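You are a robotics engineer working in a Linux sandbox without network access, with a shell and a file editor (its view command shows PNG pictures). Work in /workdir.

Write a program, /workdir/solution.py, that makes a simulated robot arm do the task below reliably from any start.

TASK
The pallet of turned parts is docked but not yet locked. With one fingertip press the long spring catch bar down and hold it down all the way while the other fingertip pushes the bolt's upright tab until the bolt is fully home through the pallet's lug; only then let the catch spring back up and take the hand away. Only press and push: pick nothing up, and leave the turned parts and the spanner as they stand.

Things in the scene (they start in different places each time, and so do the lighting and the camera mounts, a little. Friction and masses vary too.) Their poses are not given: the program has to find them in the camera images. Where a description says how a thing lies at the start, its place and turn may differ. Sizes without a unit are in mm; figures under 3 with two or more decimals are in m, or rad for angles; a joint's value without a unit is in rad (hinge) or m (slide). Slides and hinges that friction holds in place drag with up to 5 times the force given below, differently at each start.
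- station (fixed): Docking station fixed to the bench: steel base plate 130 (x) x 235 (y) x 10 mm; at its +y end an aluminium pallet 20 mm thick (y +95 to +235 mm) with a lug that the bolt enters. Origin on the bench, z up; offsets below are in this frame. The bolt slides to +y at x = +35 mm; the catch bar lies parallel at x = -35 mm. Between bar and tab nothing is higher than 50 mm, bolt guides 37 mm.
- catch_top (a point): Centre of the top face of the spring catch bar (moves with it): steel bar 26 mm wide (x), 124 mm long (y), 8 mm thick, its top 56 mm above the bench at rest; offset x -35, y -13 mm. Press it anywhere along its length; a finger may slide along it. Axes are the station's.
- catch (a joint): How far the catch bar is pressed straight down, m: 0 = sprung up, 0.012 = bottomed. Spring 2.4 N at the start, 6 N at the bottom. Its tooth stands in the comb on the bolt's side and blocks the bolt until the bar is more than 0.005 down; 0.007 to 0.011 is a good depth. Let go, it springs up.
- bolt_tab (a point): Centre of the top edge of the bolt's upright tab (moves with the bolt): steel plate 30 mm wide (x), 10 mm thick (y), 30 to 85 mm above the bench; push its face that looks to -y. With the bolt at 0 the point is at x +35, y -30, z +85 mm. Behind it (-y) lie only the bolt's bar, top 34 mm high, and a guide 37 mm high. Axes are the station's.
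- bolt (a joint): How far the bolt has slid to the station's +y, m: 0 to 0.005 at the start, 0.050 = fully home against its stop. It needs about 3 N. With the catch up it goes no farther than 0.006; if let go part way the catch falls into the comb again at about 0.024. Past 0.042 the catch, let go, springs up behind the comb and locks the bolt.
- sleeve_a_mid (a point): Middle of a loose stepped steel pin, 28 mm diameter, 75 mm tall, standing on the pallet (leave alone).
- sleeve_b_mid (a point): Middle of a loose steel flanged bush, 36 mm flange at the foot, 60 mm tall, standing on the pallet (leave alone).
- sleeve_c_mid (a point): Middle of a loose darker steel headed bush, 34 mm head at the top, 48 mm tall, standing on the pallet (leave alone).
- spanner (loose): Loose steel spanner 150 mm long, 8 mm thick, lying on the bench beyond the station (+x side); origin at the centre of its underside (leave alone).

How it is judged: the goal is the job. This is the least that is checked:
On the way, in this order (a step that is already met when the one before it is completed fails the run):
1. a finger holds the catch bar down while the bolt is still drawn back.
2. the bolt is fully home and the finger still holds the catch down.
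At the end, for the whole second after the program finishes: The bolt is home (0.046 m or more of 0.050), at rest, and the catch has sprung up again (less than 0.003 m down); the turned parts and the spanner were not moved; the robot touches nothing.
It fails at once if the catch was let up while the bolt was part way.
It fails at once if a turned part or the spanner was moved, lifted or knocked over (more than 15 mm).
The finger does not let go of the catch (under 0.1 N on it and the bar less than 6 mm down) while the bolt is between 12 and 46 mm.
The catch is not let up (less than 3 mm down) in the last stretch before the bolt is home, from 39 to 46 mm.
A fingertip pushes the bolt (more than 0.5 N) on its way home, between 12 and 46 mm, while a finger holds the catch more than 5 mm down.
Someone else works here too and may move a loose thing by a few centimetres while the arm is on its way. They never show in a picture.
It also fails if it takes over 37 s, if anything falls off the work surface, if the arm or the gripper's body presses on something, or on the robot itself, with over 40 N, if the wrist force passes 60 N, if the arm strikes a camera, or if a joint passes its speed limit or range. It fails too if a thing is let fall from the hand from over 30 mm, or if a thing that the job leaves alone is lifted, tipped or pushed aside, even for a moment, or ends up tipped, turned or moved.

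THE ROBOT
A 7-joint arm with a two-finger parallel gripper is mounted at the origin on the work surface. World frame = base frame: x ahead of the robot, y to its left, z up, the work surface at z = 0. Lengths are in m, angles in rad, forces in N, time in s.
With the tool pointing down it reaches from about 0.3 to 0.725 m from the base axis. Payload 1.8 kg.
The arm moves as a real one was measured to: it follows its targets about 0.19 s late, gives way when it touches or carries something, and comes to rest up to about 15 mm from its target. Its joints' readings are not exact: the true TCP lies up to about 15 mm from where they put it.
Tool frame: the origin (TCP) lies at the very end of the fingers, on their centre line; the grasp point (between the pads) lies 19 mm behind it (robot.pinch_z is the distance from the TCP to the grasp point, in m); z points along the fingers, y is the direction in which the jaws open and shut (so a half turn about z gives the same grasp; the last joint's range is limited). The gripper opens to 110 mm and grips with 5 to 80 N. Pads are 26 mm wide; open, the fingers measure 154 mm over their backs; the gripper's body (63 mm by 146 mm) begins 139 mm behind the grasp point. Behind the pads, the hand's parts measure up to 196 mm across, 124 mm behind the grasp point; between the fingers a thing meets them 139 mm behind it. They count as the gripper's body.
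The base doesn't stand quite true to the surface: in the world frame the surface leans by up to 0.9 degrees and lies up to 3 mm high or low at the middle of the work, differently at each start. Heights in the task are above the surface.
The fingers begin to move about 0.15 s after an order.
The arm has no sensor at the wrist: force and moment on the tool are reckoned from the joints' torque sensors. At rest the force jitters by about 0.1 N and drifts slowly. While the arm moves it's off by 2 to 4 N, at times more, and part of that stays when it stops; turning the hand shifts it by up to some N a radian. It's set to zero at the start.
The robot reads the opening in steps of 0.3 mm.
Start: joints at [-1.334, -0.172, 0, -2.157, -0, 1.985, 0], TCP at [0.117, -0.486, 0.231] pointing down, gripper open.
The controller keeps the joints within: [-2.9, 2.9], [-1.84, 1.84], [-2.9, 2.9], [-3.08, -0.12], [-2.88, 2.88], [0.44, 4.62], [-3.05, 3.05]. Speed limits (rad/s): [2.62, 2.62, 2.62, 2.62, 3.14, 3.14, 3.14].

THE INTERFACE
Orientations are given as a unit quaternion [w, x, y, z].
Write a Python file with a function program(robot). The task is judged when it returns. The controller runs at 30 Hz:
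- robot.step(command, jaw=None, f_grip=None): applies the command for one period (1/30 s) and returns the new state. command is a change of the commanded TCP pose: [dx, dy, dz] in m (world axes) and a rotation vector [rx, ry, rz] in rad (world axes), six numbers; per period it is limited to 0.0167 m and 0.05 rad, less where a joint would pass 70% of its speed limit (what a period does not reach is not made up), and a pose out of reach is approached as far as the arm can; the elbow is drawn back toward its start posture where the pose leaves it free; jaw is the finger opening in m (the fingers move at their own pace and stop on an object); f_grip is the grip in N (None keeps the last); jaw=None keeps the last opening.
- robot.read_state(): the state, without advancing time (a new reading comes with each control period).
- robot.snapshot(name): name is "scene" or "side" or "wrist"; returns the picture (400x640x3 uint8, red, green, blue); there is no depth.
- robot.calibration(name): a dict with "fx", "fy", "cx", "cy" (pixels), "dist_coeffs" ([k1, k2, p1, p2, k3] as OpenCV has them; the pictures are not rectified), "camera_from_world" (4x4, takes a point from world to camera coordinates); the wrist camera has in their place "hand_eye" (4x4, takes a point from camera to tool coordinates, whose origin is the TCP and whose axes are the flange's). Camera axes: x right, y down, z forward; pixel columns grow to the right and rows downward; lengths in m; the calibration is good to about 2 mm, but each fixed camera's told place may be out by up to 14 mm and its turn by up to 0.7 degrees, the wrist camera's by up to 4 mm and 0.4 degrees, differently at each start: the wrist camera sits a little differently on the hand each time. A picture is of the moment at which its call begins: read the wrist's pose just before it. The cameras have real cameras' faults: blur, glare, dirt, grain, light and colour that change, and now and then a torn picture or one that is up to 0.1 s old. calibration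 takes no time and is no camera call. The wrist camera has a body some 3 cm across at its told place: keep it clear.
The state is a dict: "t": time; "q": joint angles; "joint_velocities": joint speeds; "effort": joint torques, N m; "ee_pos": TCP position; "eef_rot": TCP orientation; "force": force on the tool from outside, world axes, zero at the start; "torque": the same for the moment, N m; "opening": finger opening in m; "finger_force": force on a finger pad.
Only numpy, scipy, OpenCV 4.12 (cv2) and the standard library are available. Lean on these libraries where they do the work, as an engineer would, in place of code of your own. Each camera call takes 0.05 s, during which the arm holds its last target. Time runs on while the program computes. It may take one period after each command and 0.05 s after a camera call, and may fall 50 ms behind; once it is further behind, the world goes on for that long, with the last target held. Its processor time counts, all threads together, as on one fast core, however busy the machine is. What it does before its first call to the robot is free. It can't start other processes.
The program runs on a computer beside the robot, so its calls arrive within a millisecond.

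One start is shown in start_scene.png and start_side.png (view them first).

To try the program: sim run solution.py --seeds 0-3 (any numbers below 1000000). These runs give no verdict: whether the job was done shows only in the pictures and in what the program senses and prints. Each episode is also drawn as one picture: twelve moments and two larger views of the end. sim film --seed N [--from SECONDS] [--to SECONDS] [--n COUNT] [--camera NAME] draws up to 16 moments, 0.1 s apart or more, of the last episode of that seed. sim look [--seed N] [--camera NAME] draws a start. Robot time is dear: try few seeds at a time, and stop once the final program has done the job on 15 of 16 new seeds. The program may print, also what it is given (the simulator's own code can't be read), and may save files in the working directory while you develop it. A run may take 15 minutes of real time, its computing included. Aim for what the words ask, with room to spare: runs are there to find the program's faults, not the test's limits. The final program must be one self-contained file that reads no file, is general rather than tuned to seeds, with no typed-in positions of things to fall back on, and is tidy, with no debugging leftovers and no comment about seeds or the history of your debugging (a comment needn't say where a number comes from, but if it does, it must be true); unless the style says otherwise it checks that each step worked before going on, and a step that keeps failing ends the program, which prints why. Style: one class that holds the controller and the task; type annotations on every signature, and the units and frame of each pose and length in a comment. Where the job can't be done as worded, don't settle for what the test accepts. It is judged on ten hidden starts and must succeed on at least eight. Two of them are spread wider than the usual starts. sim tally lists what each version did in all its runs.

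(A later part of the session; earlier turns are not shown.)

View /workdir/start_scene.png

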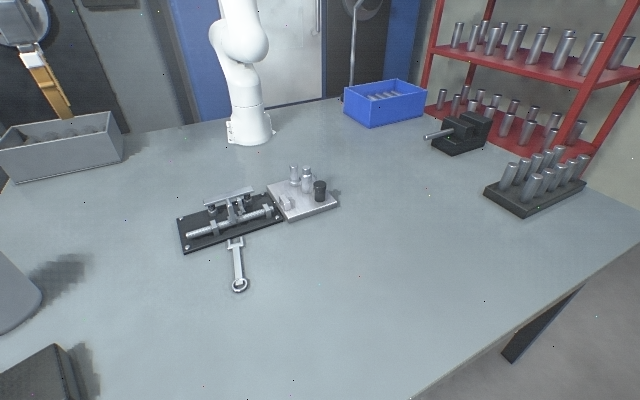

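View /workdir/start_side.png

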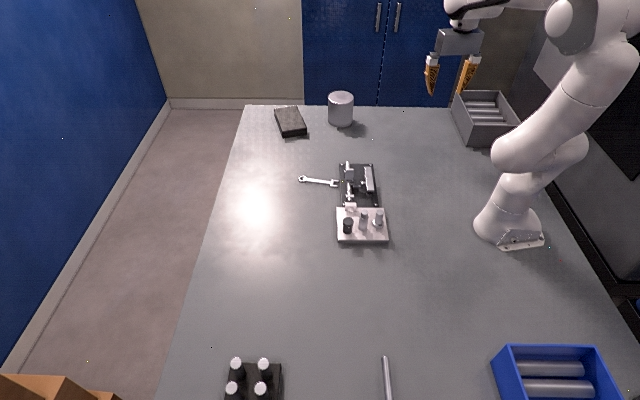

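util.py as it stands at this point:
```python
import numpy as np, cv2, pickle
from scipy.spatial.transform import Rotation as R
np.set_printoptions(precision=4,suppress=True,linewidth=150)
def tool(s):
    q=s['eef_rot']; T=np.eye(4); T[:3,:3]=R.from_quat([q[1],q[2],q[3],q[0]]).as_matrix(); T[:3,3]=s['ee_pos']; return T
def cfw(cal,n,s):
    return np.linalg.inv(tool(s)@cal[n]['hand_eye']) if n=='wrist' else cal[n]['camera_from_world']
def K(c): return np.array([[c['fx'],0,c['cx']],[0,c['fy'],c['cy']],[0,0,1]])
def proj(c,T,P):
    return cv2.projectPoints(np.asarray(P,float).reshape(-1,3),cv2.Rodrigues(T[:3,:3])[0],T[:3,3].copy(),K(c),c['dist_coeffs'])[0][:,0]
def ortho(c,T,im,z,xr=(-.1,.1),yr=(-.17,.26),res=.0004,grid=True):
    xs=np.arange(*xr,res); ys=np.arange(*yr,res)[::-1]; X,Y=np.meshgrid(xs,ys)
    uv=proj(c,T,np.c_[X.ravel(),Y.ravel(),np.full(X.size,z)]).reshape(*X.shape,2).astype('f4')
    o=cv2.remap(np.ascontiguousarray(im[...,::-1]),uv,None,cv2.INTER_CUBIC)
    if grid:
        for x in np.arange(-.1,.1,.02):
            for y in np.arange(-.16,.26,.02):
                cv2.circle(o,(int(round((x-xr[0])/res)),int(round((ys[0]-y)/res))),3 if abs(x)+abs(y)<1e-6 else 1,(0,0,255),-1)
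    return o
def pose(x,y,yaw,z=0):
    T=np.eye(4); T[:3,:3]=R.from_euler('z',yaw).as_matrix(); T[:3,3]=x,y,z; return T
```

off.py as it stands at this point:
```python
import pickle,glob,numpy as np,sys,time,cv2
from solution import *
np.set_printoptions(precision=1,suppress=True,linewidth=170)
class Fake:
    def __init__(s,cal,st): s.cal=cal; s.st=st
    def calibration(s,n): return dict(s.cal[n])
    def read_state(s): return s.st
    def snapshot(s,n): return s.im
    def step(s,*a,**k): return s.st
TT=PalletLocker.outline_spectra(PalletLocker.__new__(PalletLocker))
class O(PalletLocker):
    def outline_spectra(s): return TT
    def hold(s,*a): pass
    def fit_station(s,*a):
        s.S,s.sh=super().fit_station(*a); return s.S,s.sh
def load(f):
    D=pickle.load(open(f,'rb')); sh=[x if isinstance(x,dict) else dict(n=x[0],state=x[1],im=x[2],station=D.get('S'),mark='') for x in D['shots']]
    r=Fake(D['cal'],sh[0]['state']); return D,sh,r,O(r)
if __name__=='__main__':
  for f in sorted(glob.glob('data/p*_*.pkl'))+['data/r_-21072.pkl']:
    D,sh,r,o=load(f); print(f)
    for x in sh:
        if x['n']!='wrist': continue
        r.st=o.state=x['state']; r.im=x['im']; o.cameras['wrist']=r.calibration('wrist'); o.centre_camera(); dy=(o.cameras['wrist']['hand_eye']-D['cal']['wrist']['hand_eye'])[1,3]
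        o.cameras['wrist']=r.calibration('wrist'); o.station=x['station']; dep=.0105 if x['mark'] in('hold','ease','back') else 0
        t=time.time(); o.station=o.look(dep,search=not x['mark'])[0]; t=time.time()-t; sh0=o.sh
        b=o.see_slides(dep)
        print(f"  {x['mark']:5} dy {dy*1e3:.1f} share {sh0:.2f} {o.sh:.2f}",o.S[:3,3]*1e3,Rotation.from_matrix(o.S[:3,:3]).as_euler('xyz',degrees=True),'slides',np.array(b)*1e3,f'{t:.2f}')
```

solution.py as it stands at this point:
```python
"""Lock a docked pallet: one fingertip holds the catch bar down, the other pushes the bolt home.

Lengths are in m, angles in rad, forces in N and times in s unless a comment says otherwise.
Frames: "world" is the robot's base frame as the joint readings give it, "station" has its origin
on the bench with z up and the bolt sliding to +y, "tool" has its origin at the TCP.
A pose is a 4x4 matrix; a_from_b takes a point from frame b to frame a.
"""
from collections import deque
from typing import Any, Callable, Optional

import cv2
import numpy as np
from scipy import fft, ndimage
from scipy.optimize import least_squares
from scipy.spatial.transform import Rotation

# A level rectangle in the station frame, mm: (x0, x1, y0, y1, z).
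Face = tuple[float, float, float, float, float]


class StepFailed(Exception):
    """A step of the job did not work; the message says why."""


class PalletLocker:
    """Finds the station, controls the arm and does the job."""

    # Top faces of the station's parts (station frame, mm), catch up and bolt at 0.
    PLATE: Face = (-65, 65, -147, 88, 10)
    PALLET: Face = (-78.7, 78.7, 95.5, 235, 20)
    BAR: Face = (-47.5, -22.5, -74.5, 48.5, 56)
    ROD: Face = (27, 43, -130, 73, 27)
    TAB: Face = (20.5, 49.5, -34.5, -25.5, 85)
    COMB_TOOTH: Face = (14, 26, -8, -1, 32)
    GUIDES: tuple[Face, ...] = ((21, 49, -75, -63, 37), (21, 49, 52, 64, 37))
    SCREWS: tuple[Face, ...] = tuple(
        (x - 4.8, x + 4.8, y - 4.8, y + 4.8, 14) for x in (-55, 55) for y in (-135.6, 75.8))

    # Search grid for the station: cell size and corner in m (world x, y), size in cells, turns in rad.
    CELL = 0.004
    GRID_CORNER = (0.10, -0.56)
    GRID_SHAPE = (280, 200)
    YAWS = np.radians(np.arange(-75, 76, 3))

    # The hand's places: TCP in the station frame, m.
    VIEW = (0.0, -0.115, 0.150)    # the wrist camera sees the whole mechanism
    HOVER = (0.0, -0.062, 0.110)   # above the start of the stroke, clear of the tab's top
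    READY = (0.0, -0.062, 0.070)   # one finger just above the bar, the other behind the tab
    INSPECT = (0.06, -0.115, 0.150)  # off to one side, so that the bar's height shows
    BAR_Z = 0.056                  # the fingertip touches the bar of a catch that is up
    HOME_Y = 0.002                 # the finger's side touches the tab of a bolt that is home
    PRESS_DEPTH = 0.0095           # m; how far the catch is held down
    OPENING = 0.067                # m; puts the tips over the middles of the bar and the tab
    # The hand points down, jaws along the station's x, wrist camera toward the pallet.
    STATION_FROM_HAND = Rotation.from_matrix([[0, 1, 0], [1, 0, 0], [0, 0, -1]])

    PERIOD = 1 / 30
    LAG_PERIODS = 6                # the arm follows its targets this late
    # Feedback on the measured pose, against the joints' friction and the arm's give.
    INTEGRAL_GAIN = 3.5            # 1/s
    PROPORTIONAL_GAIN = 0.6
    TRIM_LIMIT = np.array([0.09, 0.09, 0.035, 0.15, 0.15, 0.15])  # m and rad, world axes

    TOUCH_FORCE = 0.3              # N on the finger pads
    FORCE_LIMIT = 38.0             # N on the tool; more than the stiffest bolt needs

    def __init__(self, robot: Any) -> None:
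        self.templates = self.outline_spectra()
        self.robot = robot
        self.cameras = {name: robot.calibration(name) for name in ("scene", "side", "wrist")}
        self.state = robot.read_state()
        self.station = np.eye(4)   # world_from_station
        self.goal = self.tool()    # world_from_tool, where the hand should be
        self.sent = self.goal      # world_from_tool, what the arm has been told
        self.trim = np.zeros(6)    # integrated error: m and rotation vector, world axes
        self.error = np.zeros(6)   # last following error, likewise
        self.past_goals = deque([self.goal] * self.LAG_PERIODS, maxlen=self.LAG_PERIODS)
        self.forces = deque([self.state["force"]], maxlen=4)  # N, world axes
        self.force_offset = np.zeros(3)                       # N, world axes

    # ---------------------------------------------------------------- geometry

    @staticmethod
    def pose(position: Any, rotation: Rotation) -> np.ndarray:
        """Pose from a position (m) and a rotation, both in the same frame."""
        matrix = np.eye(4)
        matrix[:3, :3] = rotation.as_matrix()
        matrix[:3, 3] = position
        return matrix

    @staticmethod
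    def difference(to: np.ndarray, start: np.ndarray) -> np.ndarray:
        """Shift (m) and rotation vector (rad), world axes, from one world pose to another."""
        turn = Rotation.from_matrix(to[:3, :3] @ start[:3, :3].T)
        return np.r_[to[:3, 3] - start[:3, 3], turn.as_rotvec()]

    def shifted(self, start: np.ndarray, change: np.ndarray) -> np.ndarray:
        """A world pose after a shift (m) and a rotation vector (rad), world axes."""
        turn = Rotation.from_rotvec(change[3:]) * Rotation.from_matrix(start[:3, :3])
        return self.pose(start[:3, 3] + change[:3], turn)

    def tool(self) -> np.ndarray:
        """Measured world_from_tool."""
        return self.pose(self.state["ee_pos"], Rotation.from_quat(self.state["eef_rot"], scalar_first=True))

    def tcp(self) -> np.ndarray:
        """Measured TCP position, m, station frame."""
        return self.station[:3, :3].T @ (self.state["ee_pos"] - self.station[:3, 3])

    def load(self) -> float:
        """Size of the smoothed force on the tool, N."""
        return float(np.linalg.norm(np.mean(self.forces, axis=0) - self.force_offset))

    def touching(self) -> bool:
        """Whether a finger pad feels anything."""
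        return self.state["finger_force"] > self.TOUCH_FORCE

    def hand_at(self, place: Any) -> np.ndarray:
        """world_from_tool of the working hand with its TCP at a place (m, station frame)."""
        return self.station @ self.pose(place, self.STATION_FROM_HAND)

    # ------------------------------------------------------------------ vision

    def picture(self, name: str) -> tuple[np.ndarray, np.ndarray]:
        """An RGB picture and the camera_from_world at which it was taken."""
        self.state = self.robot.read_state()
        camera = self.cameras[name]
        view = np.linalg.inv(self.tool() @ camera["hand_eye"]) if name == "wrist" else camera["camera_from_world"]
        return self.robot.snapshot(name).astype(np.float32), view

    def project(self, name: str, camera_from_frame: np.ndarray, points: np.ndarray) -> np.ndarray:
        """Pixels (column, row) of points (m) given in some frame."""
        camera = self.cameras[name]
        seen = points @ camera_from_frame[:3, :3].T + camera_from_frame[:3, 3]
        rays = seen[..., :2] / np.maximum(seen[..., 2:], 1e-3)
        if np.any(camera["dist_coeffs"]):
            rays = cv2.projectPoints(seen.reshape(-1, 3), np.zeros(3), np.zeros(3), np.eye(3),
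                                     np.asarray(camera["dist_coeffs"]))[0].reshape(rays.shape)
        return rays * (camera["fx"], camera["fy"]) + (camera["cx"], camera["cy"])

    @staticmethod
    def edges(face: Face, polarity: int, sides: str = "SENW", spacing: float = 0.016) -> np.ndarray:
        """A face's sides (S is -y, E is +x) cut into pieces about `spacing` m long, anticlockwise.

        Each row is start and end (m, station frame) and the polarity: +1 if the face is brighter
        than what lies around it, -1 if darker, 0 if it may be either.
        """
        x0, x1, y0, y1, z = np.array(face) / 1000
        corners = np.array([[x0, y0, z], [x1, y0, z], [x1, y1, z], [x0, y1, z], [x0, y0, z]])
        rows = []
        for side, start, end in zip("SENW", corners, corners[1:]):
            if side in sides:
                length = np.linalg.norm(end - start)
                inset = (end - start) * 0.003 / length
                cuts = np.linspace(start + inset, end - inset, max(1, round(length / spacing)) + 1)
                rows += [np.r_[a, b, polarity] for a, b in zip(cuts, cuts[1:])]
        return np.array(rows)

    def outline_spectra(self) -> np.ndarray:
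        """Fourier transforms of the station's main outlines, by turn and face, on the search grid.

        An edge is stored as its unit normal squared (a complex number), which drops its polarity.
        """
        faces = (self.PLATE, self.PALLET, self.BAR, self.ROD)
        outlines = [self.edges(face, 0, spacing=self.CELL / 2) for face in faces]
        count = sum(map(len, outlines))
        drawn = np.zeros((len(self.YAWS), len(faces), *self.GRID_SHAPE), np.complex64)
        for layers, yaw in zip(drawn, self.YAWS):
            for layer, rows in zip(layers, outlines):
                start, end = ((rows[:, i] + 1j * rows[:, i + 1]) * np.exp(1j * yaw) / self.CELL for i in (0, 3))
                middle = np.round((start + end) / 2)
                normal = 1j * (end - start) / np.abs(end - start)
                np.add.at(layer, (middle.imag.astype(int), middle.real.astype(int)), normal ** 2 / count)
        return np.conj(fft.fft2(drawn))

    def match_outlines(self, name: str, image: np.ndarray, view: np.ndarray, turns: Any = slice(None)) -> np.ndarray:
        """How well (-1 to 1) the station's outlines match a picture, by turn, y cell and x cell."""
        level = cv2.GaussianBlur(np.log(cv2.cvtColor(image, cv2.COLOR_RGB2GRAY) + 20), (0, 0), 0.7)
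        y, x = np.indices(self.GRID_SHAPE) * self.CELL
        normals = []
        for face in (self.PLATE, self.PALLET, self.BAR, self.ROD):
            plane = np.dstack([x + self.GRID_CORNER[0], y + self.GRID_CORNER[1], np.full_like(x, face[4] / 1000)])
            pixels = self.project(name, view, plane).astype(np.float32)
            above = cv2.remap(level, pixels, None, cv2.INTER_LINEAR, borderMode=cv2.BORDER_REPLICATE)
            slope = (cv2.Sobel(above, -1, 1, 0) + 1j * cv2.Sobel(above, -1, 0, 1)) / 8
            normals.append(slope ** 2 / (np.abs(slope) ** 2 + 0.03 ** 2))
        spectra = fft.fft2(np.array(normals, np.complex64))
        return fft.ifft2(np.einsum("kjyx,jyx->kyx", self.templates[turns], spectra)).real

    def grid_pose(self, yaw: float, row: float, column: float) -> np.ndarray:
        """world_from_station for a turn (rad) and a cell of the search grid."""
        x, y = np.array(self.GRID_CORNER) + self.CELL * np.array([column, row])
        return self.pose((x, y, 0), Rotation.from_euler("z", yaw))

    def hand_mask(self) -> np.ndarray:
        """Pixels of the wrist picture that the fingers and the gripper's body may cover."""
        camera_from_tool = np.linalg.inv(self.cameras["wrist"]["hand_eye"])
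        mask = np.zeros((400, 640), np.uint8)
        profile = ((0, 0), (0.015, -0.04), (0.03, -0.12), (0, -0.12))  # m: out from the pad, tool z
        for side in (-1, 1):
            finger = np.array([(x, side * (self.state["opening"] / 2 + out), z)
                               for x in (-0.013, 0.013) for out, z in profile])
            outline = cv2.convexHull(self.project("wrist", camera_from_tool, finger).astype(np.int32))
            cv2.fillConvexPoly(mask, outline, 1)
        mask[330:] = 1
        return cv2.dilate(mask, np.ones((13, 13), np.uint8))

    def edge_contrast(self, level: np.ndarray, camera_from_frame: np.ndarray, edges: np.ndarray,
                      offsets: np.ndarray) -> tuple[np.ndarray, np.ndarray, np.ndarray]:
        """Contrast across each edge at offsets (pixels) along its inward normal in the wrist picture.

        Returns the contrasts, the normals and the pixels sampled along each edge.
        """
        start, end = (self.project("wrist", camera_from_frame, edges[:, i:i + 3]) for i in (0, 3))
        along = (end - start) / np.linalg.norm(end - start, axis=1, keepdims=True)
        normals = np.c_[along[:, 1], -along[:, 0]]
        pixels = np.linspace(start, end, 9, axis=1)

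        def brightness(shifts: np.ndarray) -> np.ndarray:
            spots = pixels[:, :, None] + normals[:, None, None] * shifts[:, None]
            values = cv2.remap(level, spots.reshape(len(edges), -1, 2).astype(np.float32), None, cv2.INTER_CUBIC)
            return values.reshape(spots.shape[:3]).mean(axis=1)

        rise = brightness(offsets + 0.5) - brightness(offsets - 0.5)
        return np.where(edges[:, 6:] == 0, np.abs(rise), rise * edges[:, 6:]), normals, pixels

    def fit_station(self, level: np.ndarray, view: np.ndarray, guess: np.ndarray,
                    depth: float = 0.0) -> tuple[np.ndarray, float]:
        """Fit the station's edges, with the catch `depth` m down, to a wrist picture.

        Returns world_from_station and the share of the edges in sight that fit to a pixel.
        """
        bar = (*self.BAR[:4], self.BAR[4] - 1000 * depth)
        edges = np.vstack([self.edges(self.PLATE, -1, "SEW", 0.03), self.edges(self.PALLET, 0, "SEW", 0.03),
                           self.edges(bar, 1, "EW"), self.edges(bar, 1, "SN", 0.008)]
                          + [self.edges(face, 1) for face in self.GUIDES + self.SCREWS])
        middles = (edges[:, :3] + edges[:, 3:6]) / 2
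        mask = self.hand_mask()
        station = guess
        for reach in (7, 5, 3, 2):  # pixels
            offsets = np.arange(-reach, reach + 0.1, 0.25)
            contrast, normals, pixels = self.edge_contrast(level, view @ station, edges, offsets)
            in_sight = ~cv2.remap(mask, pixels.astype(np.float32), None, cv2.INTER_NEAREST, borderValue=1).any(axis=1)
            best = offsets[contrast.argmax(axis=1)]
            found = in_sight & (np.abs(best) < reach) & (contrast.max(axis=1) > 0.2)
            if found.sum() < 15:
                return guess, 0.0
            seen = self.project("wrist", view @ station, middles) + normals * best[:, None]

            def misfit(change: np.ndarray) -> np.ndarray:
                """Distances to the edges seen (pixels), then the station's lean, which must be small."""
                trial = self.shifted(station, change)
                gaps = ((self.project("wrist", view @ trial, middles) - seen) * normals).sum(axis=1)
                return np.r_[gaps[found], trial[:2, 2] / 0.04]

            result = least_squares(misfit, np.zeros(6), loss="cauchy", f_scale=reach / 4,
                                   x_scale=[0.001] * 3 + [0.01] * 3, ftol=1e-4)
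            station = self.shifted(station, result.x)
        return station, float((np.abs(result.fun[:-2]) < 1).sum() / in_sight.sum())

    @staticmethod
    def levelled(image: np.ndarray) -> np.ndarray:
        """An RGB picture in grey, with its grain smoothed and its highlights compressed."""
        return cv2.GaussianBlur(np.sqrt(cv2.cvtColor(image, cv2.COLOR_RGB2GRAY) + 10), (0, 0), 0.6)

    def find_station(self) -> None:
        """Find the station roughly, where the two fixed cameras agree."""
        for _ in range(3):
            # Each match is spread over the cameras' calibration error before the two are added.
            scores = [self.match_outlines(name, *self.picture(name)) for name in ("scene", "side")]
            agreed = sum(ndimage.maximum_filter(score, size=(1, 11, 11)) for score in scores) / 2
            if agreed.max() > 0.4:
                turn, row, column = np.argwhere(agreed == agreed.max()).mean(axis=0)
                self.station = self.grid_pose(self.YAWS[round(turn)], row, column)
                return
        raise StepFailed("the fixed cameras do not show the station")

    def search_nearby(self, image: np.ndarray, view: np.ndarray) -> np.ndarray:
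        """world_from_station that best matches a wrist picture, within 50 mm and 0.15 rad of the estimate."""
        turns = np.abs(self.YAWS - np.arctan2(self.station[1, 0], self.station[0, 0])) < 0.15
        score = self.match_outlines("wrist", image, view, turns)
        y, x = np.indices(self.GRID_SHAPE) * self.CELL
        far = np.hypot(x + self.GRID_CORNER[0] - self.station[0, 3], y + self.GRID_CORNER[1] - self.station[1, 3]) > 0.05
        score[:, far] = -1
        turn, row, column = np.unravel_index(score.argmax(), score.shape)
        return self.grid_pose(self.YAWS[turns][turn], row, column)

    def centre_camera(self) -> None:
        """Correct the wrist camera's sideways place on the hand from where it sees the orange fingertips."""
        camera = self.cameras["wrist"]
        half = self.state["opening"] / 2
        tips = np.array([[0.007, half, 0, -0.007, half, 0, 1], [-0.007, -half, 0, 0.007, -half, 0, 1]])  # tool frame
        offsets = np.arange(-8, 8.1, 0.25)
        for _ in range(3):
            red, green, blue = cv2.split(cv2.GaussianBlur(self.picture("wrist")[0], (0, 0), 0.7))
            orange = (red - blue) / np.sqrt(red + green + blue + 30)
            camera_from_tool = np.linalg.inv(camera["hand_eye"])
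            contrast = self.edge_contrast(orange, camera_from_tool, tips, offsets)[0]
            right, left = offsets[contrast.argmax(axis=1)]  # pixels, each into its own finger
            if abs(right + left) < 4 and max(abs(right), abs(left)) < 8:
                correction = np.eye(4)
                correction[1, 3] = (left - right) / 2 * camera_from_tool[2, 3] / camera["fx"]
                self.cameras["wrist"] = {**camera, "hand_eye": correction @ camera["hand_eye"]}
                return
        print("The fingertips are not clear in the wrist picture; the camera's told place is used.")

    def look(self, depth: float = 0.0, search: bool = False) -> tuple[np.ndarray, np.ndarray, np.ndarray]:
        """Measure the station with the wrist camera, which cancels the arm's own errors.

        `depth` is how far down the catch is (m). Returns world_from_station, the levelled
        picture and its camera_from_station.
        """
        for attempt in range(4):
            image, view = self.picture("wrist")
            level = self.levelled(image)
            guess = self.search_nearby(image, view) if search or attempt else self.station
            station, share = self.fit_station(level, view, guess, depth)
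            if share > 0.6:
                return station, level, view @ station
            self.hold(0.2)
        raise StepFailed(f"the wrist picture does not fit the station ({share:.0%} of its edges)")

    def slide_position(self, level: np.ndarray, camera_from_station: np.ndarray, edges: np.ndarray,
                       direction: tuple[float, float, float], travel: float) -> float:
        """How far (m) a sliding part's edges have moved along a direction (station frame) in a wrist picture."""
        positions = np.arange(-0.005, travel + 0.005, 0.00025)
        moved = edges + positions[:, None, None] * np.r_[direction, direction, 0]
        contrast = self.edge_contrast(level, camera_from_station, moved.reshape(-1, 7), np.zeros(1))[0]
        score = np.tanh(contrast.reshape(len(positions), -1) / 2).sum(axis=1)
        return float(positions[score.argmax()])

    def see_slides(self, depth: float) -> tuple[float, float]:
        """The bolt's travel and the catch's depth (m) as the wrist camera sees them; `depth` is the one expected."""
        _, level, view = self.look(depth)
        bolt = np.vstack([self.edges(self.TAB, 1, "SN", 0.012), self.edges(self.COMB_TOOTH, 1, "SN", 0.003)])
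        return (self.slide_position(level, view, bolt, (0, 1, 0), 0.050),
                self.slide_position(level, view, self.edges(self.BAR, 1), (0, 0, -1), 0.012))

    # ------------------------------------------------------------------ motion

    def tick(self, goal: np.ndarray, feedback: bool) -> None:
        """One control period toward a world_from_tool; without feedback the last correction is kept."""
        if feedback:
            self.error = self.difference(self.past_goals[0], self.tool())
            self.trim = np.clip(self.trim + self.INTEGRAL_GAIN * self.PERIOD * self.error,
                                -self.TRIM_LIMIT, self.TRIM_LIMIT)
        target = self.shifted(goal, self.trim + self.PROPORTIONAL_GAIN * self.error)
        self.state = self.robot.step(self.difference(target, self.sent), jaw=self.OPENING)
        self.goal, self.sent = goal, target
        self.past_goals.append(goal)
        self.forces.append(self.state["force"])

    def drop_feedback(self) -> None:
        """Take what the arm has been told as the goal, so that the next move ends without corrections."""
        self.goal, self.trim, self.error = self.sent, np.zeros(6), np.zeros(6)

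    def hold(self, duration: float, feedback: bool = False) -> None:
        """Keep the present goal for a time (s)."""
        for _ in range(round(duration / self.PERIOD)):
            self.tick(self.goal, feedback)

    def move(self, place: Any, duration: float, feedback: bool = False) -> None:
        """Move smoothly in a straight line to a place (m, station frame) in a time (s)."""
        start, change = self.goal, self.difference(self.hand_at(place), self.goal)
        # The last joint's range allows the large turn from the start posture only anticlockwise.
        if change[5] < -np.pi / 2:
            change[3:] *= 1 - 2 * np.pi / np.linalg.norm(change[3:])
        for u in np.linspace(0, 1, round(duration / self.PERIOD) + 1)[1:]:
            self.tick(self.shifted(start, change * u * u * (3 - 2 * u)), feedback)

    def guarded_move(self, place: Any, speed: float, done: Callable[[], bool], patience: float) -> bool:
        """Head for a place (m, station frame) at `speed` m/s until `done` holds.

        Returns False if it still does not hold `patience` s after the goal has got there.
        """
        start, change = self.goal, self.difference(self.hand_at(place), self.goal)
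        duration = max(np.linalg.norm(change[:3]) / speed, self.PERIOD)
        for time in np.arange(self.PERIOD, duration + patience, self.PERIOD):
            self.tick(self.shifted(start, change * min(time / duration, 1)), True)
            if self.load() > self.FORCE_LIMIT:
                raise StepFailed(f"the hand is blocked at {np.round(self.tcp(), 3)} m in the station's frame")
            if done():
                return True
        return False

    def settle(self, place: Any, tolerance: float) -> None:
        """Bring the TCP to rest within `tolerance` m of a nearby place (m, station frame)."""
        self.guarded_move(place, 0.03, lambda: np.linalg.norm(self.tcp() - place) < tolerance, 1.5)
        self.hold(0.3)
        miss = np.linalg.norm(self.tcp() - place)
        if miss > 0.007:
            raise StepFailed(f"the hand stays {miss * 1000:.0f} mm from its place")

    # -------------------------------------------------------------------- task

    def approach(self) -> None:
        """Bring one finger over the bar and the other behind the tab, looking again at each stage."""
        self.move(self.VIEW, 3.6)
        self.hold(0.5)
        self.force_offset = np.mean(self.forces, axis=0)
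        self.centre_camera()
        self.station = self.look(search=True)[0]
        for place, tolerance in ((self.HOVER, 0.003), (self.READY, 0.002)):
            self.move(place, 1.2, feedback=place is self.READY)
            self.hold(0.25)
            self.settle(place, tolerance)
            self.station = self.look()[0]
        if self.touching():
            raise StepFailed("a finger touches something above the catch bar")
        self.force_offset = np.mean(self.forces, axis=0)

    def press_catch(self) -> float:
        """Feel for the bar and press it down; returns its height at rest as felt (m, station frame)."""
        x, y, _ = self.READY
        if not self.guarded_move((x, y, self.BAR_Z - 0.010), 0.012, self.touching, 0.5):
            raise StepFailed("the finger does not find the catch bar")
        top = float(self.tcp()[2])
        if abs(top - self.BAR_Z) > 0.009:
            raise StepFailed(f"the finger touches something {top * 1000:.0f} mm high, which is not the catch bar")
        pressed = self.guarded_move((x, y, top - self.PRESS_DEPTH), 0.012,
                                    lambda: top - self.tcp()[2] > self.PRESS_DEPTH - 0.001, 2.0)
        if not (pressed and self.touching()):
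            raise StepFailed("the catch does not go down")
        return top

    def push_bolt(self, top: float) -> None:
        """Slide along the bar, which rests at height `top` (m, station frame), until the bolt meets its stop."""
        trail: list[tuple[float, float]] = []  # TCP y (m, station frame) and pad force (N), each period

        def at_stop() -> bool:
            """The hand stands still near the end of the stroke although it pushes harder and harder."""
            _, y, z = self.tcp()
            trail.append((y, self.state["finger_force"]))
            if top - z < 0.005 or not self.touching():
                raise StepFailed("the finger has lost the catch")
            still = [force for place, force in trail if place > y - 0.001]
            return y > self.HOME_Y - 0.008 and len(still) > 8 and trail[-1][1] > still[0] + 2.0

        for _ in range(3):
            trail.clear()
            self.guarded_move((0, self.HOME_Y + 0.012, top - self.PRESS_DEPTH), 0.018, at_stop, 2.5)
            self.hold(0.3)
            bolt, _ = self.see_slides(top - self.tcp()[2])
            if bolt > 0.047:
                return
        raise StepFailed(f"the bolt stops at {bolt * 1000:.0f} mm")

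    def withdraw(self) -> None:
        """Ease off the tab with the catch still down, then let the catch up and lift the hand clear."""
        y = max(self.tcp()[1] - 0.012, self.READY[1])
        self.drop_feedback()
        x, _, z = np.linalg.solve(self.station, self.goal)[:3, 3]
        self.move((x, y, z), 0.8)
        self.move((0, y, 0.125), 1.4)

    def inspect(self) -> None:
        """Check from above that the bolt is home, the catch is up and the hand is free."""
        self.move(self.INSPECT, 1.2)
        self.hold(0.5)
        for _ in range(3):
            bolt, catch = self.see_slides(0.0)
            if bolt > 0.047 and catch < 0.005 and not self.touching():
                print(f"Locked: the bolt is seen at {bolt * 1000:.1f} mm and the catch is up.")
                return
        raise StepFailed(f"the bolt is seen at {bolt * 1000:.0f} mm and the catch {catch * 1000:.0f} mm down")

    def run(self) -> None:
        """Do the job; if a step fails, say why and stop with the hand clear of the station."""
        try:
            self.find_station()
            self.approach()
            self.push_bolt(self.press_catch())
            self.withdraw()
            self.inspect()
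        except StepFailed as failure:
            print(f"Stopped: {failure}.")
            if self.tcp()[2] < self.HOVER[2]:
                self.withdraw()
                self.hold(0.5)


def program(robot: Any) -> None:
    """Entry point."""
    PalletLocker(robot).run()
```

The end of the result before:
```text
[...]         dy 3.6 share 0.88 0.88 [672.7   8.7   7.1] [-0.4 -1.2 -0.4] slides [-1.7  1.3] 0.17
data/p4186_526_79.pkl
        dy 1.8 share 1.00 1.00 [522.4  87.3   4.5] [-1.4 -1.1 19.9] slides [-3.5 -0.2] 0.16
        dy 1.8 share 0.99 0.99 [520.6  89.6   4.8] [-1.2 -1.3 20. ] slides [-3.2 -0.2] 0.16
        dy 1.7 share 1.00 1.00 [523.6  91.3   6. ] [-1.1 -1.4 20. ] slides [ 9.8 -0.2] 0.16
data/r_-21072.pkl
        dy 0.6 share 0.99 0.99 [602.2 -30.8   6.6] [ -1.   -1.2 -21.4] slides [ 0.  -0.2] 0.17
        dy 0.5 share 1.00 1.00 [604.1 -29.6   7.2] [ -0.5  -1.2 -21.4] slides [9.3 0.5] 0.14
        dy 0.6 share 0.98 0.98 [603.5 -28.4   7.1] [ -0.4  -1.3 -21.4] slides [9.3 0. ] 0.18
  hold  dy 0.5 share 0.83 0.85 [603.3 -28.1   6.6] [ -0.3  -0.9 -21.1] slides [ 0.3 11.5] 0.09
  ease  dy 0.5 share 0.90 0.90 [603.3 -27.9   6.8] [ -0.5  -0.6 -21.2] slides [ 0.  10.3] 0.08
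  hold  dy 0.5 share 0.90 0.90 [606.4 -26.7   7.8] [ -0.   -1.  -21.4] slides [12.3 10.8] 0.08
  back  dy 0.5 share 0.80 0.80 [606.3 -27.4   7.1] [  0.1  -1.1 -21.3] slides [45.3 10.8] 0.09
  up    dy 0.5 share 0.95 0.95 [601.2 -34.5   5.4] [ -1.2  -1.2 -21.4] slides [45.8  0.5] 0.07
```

```bash
cd /workdir; cat > t4.py <<'E'
from off import *
from util import ortho
tiles=[]
def go(f,idx):
    D,sh,r,o=load(f)
    for i in idx:
        x=sh[i]; r.st=o.state=x['state']; r.im=x['im']; o.station=x['station']; dep=.0105 if x['mark'] in('hold','ease','back') else 0
        S,lev,V=o.look(dep,search=not x['mark']); print(f[-12:],i,'cam',np.linalg.inv(V)[:3,3]*1e3)
        b=50 if x['mark'] else 0
        for nm,face in(('tab',(20.5,49.5,-35,-25,85)),('tooth',(14,26,-8,-1,32))):
            for sd in 'SN':
                e=o.edges(face,1,sd,.004); pos=np.arange(b-8,b+9,.25)/1e3
                c=o.edge_contrast(lev,V,(e+pos[:,None,None]*np.r_[0,1,0,0,1,0,0]).reshape(-1,7),np.zeros(1))[0].reshape(len(pos),-1).mean(1)
                print('   ',nm,sd,f'{pos[c.argmax()]*1e3:.1f} ({c.max():.1f})',end='')
        print()
        tiles.append(np.vstack([ortho(o.cameras['wrist'],V,x['im'],z,(0,.07),(b/1e3-.06,b/1e3+.03),.0002) for z in(.032,.085)]))
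go('data/r_-21072.pkl',[-3,-1]); go('data/p2686_670_8.pkl',[2,4]); go('data/p4186_526_79.pkl',[2,4])
cv2.imwrite('z.png',np.hstack(tiles))
E
python3 t4.py
```

View /workdir/z.png

```text
r_-21072.pkl -3 cam [  7.3946  77.7355 267.3714]
    tab S 52.8 (1.7)    tab N 48.0 (0.7)    tooth S 44.5 (3.6)    tooth N 46.2 (3.9)
r_-21072.pkl -1 cam [ 61.1727 -37.5013 383.9951]
    tab S 51.5 (2.2)    tab N 58.0 (2.0)    tooth S 45.2 (2.7)    tooth N 46.5 (5.0)
86_670_8.pkl 2 cam [  9.5394 -61.7962 386.1614]
    tab S 4.5 (2.4)    tab N 0.8 (1.2)    tooth S -2.0 (3.9)    tooth N -1.0 (4.1)
86_670_8.pkl 4 cam [ 18.5216   7.0117 322.447 ]
    tab S 5.5 (2.3)    tab N 1.2 (1.5)    tooth S -2.2 (4.0)    tooth N -1.0 (4.1)
6_526_79.pkl 2 cam [ 12.9954 -73.8058 387.7322]
    tab S 2.8 (2.0)    tab N -0.8 (1.9)    tooth S -4.5 (4.2)    tooth N -2.8 (4.7)
6_526_79.pkl 4 cam [ 20.9045  -9.0611 323.9504]
    tab S 3.2 (1.1)    tab N 3.0 (1.0)    tooth S -4.8 (4.5)    tooth N -3.0 (4.8)
```

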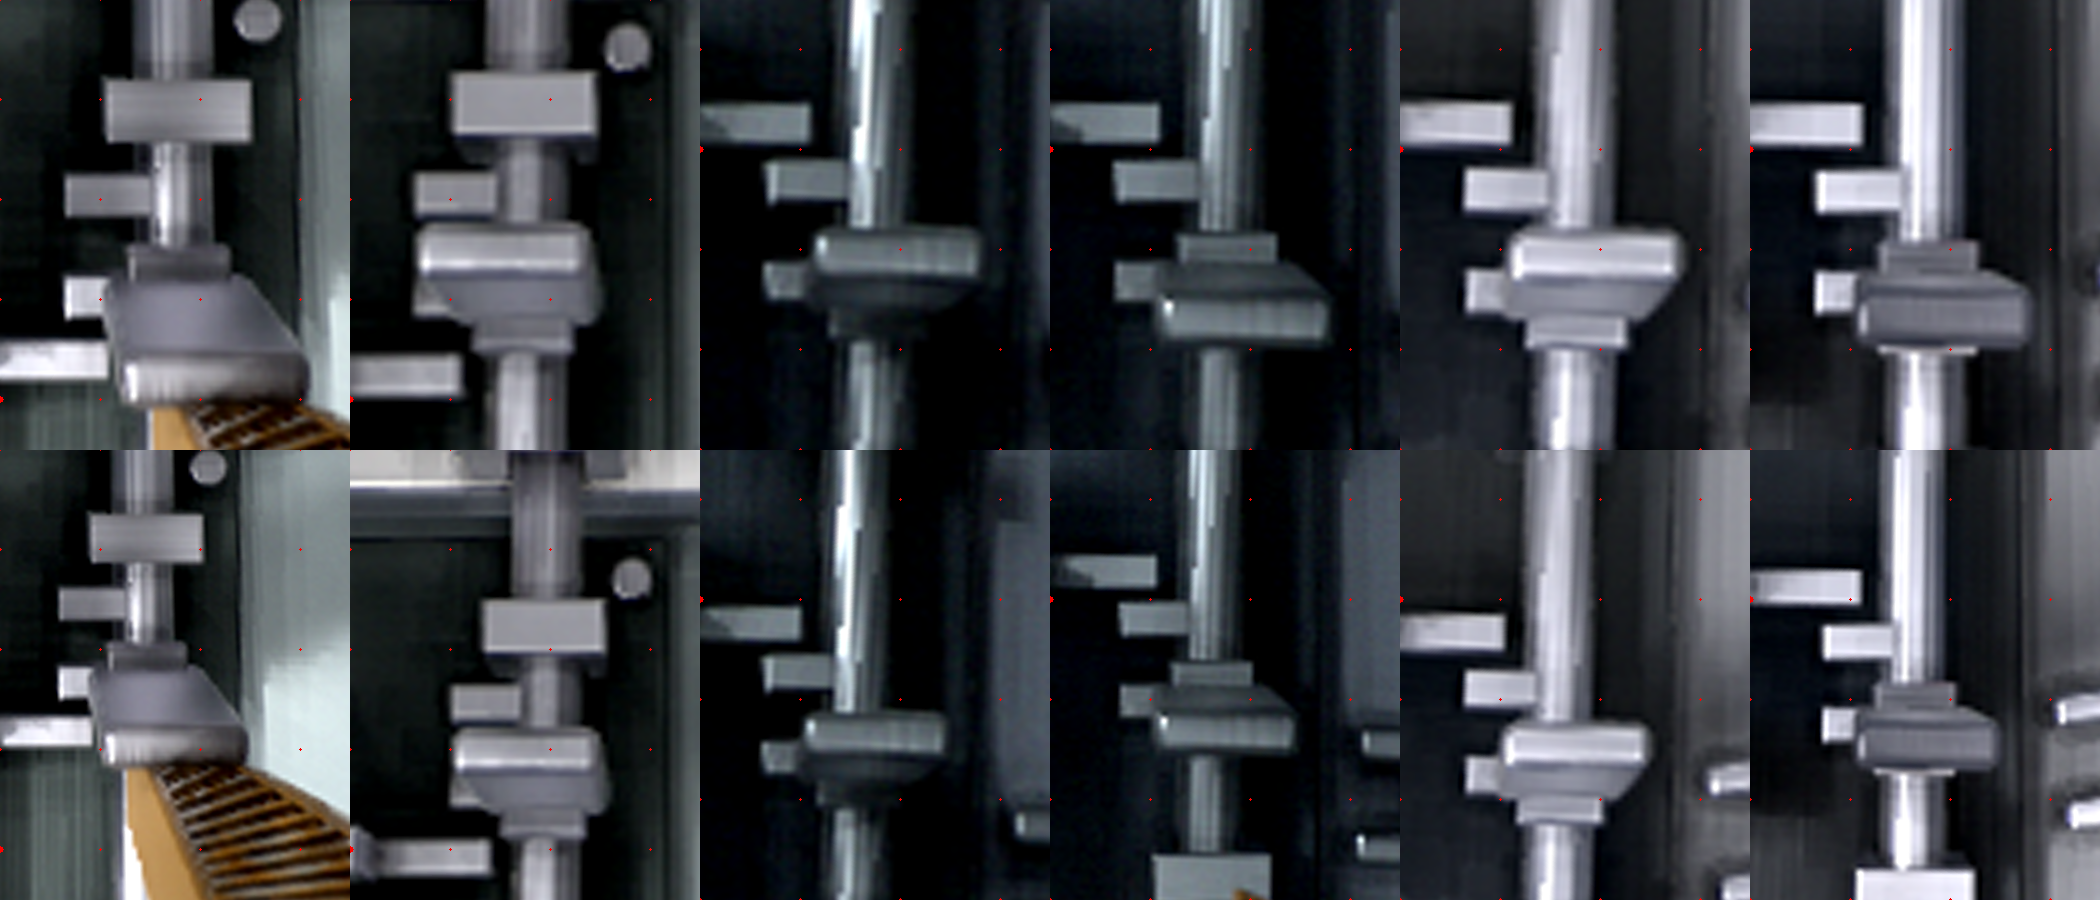

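```bash
cd /workdir; python3 - <<'E'
s=open('solution.py').read()
def rep(a,b):
    global s
    assert s.count(a)==1,(a,s.count(a)); s=s.replace(a,b)
rep('''    TAB: Face = (20.5, 49.5, -34.5, -25.5, 85)
    COMB_TOOTH: Face = (14, 26, -8, -1, 32)
''','''    COMB_TEETH: tuple[Face, ...] = ((12, 30, -13.1, -4.7, 32), (11, 22, -34.1, -25.7, 32))
''')
rep('''np.vstack([self.edges(self.TAB, 1, "SN", 0.012), self.edges(self.COMB_TOOTH, 1, "SN", 0.003)])''','''np.vstack([self.edges(tooth, 1, "SN", 0.004) for tooth in self.COMB_TEETH])''')
rep("INSPECT = (0.06, -0.115, 0.150)  # off","INSPECT = (0.06, -0.08, 0.15)  # off")
rep('''            if top - z < 0.005 or not self.touching():
''','''            if top - z < 0.003 or (len(trail) > 8 and max(force for _, force in trail[-8:]) < self.TOUCH_FORCE):
''')
s=s.replace("bolt > 0.047","bolt > self.BOLT_HOME")
rep('''    PRESS_DEPTH =''','''    BOLT_HOME = 0.048              # m; the least travel seen that counts as home
    PRESS_DEPTH =''')
open('solution.py','w').write(s)
E
python3 off.py | cut -c1-130
cat > exp2.py <<'E'
def _wrap(n):
    def f(s,*a):
        s.mark=n[:5]; o=getattr(PalletLocker,n)(s,*a)
        if n=='press_catch': s.top=o
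        if n=='see_slides': print(f" see t={s.state['t']:.1f} bolt {o[0]*1e3:.1f} catch {o[1]*1e3:.1f}")
        return o
    setattr(Dev,n,f)
for _n in('press_catch','push_bolt','withdraw','inspect','see_slides'): _wrap(_n)
def program(robot):
    s=Dev(robot); he=s.cameras['wrist']['hand_eye'].copy()
    try: s.run()
    finally:
        P=[l for l in s.log if l['mark']=='push_']
        if P:
            T=np.array([l['tcp'] for l in P])*1e3; f=np.array([l['ff'] for l in P])
            print(f" top {s.top*1e3:.1f} depth {s.top*1e3-T[:,2].max():.1f}..{s.top*1e3-T[:,2].min():.1f} x {T[:,0].min():.1f}..{T[:,0].max():.1f} yend {T[-1,1]:.1f} ff {f.min():.1f} {np.median(f):.1f} {f.max():.1f} dy {(s.cameras['wrist']['hand_eye']-he)[1,3]*1e3:.1f}")
        s.cameras['wrist']['hand_eye']=he; s.save()
E
cat solution.py devtail.py exp2.py > dev.py; sim run dev.py --seeds 1,5,9
```

```text
data/p2681_620_126.pkl
        dy -0.4 share 0.88 0.88 [632.3 128.2   6.6] [  0.6  -1.5 -15.7] slides [2.  0.5] 0.23
        dy -0.4 share 0.86 0.86 [630.5 130.6   6.8] [  0.7  -1.8 -15.4] slides [2.3 1.5] 0.19
        dy -0.1 share 0.93 0.93 [633.5 130.7   7.6] [  0.7  -1.7 -15.7] slides [1.5 1. ] 0.19
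data/p2683_584_-26.pkl
        dy 0.5 share 1.00 1.00 [601.4 -31.7   6.3] [ -0.9  -1.1 -21.5] slides [4.8 0.3] 0.16
        dy 0.5 share 0.96 0.96 [600.6 -28.9   6.3] [ -0.8  -1.4 -21.3] slides [5. 0.] 0.15
        dy 0.6 share 1.00 1.00 [604.1 -29.3   7.4] [ -0.6  -1.1 -21.3] slides [4.5 0. ] 0.17
data/p2685_586_31.pkl
        dy 1.3 share 0.89 0.89 [593.3  20.    8.3] [-0.4 -1.3  5.3] slides [3.5 1. ] 0.15
        dy 1.6 share 0.89 0.89 [592.   22.8   8.3] [-0.3 -1.8  5.4] slides [3.8 0.5] 0.24
        dy 1.3 share 0.89 0.89 [595.6  23.5   9.2] [-0.4 -1.7  5.4] slides [3. 0.] 0.15
data/p2686_670_8.pkl
        dy 3.5 share 0.85 0.85 [670.5   6.2   5.7] [-0.9 -0.8 -0.5] slides [3.3 1.3] 0.17
        dy 3.5 share 0.86 0.83 [669.2   8.5   5.3] [-1.2 -1.2 -0.3] slides [3.3 0.5] 0.15
        dy 3.6 share 0.88 0.88 [672.7   8.7   7.1] [-0.4 -1.2 -0.4] slides [3.  1.3] 0.15
data/p4186_526_79.pkl
        dy 1.8 share 1.00 1.00 [522.4  87.3   4.5] [-1.4 -1.1 19.9] slides [ 1.3 -0.2] 0.14
        dy 1.8 share 0.99 0.99 [520.6  89.6   4.8] [-1.2 -1.3 20. ] slides [ 1.5 -0.2] 0.14
        dy 1.7 share 1.00 1.00 [523.6  91.3   6. ] [-1.1 -1.4 20. ] slides [ 1.  -0.2] 0.14
data/r_-21072.pkl
        dy 0.6 share 0.99 0.99 [602.2 -30.8   6.6] [ -1.   -1.2 -21.4] slides [ 4.8 -0.2] 0.14
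        dy 0.5 share 1.00 1.00 [604.1 -29.6   7.2] [ -0.5  -1.2 -21.4] slides [4.3 0.5] 0.15
        dy 0.6 share 0.98 0.98 [603.5 -28.4   7.1] [ -0.4  -1.3 -21.4] slides [4.5 0. ] 0.15
  hold  dy 0.5 share 0.83 0.85 [603.3 -28.1   6.6] [ -0.3  -0.9 -21.1] slides [ 4.8 11.5] 0.07
  ease  dy 0.5 share 0.90 0.90 [603.3 -27.9   6.8] [ -0.5  -0.6 -21.2] slides [ 4.5 10.3] 0.07
  hold  dy 0.5 share 0.90 0.90 [606.4 -26.7   7.8] [ -0.   -1.  -21.4] slides [50.  10.8] 0.08
  back  dy 0.5 share 0.80 0.80 [606.3 -27.4   7.1] [  0.1  -1.1 -21.3] slides [49.8 10.8] 0.08
  up    dy 0.5 share 0.95 0.95 [601.2 -34.5   5.4] [ -1.2  -1.2 -21.4] slides [49.8  0.5] 0.08
seed 1: ran (21.28 s, 0.25 s of it while the program computed)
  peaks (forces smoothed over 0.04 s; joint_speed as a share of its limit): {'wrist_N': 17.7, 'joint_speed': 0.21}
  printed:
     fit t=4.5 share 0.93 [674.6   7.    5.9] [-0.5 -1.1 -0.5] tcp [  -4.8 -114.5  142.7]
     fit t=6.5 share 0.90 [676.2   8.7   7.2] [-0.6 -0.9 -0.4] tcp [ -1.4 -64.5 107.7]
     fit t=8.3 share 0.89 [675.7   9.5   7.6] [-0.4 -1.  -0.3] tcp [  0.8 -62.5  70.1]
     fit t=15.9 share 0.90 [677.9  12.8   8.1] [-0.4 -1.  -0.3] tcp [-1.3  4.2 43.9]
     see t=15.9 bolt 50.0 catch 10.3
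     fit t=19.8 share 0.86 [676.3   4.8   6.3] [-0.3 -1.3 -0.6] tcp [ 61.3 -77.  151.5]
     see t=19.8 bolt 34.8 catch 1.0
     fit t=19.9 share 0.86 [676.2   4.8   6.1] [-0.3 -1.3 -0.6] tcp [ 61.4 -77.2 151.7]
     see t=19.9 bolt 34.5 catch 0.8
     fit t=19.9 share 0.89 [676.    4.8   6.2] [-0.3 -1.  -0.6] tcp [ 60.9 -77.3 152. ]
     see t=19.9 bolt 34.8 catch 0.8
    Stopped: the bolt is seen at 35 mm and the catch 1 mm down.
     top 54.3 depth 8.6..10.0 x -0.0..1.9 yend 7.5 ff 1.9 4.6 9.6 dy 3.5
    data/r_-24351.pkl
seed 5: ran (20.53 s, 0.33 s of it while the program computed)
  peaks (forces smoothed over 0.04 s; joint_speed as a share of its limit): {'wrist_N': 17.89, 'joint_speed': 0.19}
  printed:
     fit t=4.6 share 0.88 [632.2 129.2   7. ] [  0.7  -1.5 -15.7] tcp [ -13.1 -116.9  145. ]
     fit t=6.7 share 0.93 [633.4 130.5   7.3] [  0.9  -1.8 -15.8] tcp [ -0.8 -62.7 109.2]
     fit t=8.5 share 0.89 [632.4 131.4   7.7] [  0.8  -1.9 -15.7] tcp [  1.8 -63.9  69.1]
     fit t=15.1 share 0.96 [634.3 133.5   8.3] [  0.9  -2.1 -15.7] tcp [-0.3 -0.6 46.2]
     see t=15.1 bolt 50.0 catch 11.5
     fit t=19.1 share 0.93 [632.7 126.6   6.1] [  0.8  -1.6 -15.8] tcp [ 60.7 -77.8 152.2]
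     see t=19.1 bolt 34.3 catch 0.8
     fit t=19.1 share 0.93 [632.7 126.6   6. ] [  0.8  -1.6 -15.8] tcp [ 60.6 -77.7 152.3]
     see t=19.1 bolt 34.3 catch 0.8
     fit t=19.2 share 0.93 [632.8 126.6   6.2] [  0.8  -1.6 -15.8] tcp [ 60.6 -77.7 152.2]
     see t=19.2 bolt 34.3 catch 0.8
    Stopped: the bolt is seen at 34 mm and the catch 1 mm down.
     top 56.8 depth 8.6..10.8 x -1.5..1.1 yend 1.8 ff 1.9 7.0 9.9 dy -0.3
    data/r_-21763.pkl
seed 9: ran (20.72 s, 0.28 s of it while the program computed)
  peaks (forces smoothed over 0.04 s; joint_speed as a share of its limit): {'wrist_N': 14.01, 'joint_speed': 0.22}
  printed:
     fit t=4.5 share 0.97 [604.1  35.6   6.4] [-0.7 -0.6  8.6] tcp [-13.7 -93.4 142.4]
     fit t=6.6 share 0.93 [605.1  36.9   6.3] [-1.1 -0.8  8.7] tcp [ -0.1 -63.6 109.9]
     fit t=8.4 share 0.91 [604.2  38.1   6.2] [-0.9 -1.   8.7] tcp [  0.7 -63.6  69.5]
     fit t=15.3 share 0.90 [606.3  40.8   6.9] [-1.1 -0.5  8.8] tcp [-2.5  1.7 45.2]
     see t=15.3 bolt 49.8 catch 9.3
     fit t=19.3 share 0.95 [605.4  33.8   6.1] [-0.5 -1.   8.6] tcp [ 60.6 -76.9 150.6]
     see t=19.3 bolt 34.3 catch 1.3
     fit t=19.3 share 0.92 [605.3  33.8   6.1] [-0.6 -0.8  8.5] tcp [ 60.5 -76.9 150.7]
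     see t=19.3 bolt 34.3 catch 1.3
     fit t=19.4 share 0.93 [605.4  33.9   6.1] [-0.5 -1.   8.5] tcp [ 60.8 -76.8 150.7]
     see t=19.4 bolt 34.3 catch 1.3
    Stopped: the bolt is seen at 34 mm and the catch 1 mm down.
     top 54.9 depth 8.6..10.8 x 0.0..2.3 yend 4.3 ff 1.9 4.3 7.2 dy -1.0
    data/r_-22980.pkl
seed 1 drawn, picture: /workdir/pics/film_10_1.png
seed 5 drawn, picture: /workdir/pics/film_10_5.png
seed 9 drawn, picture: /workdir/pics/film_10_9.png
3 run
```

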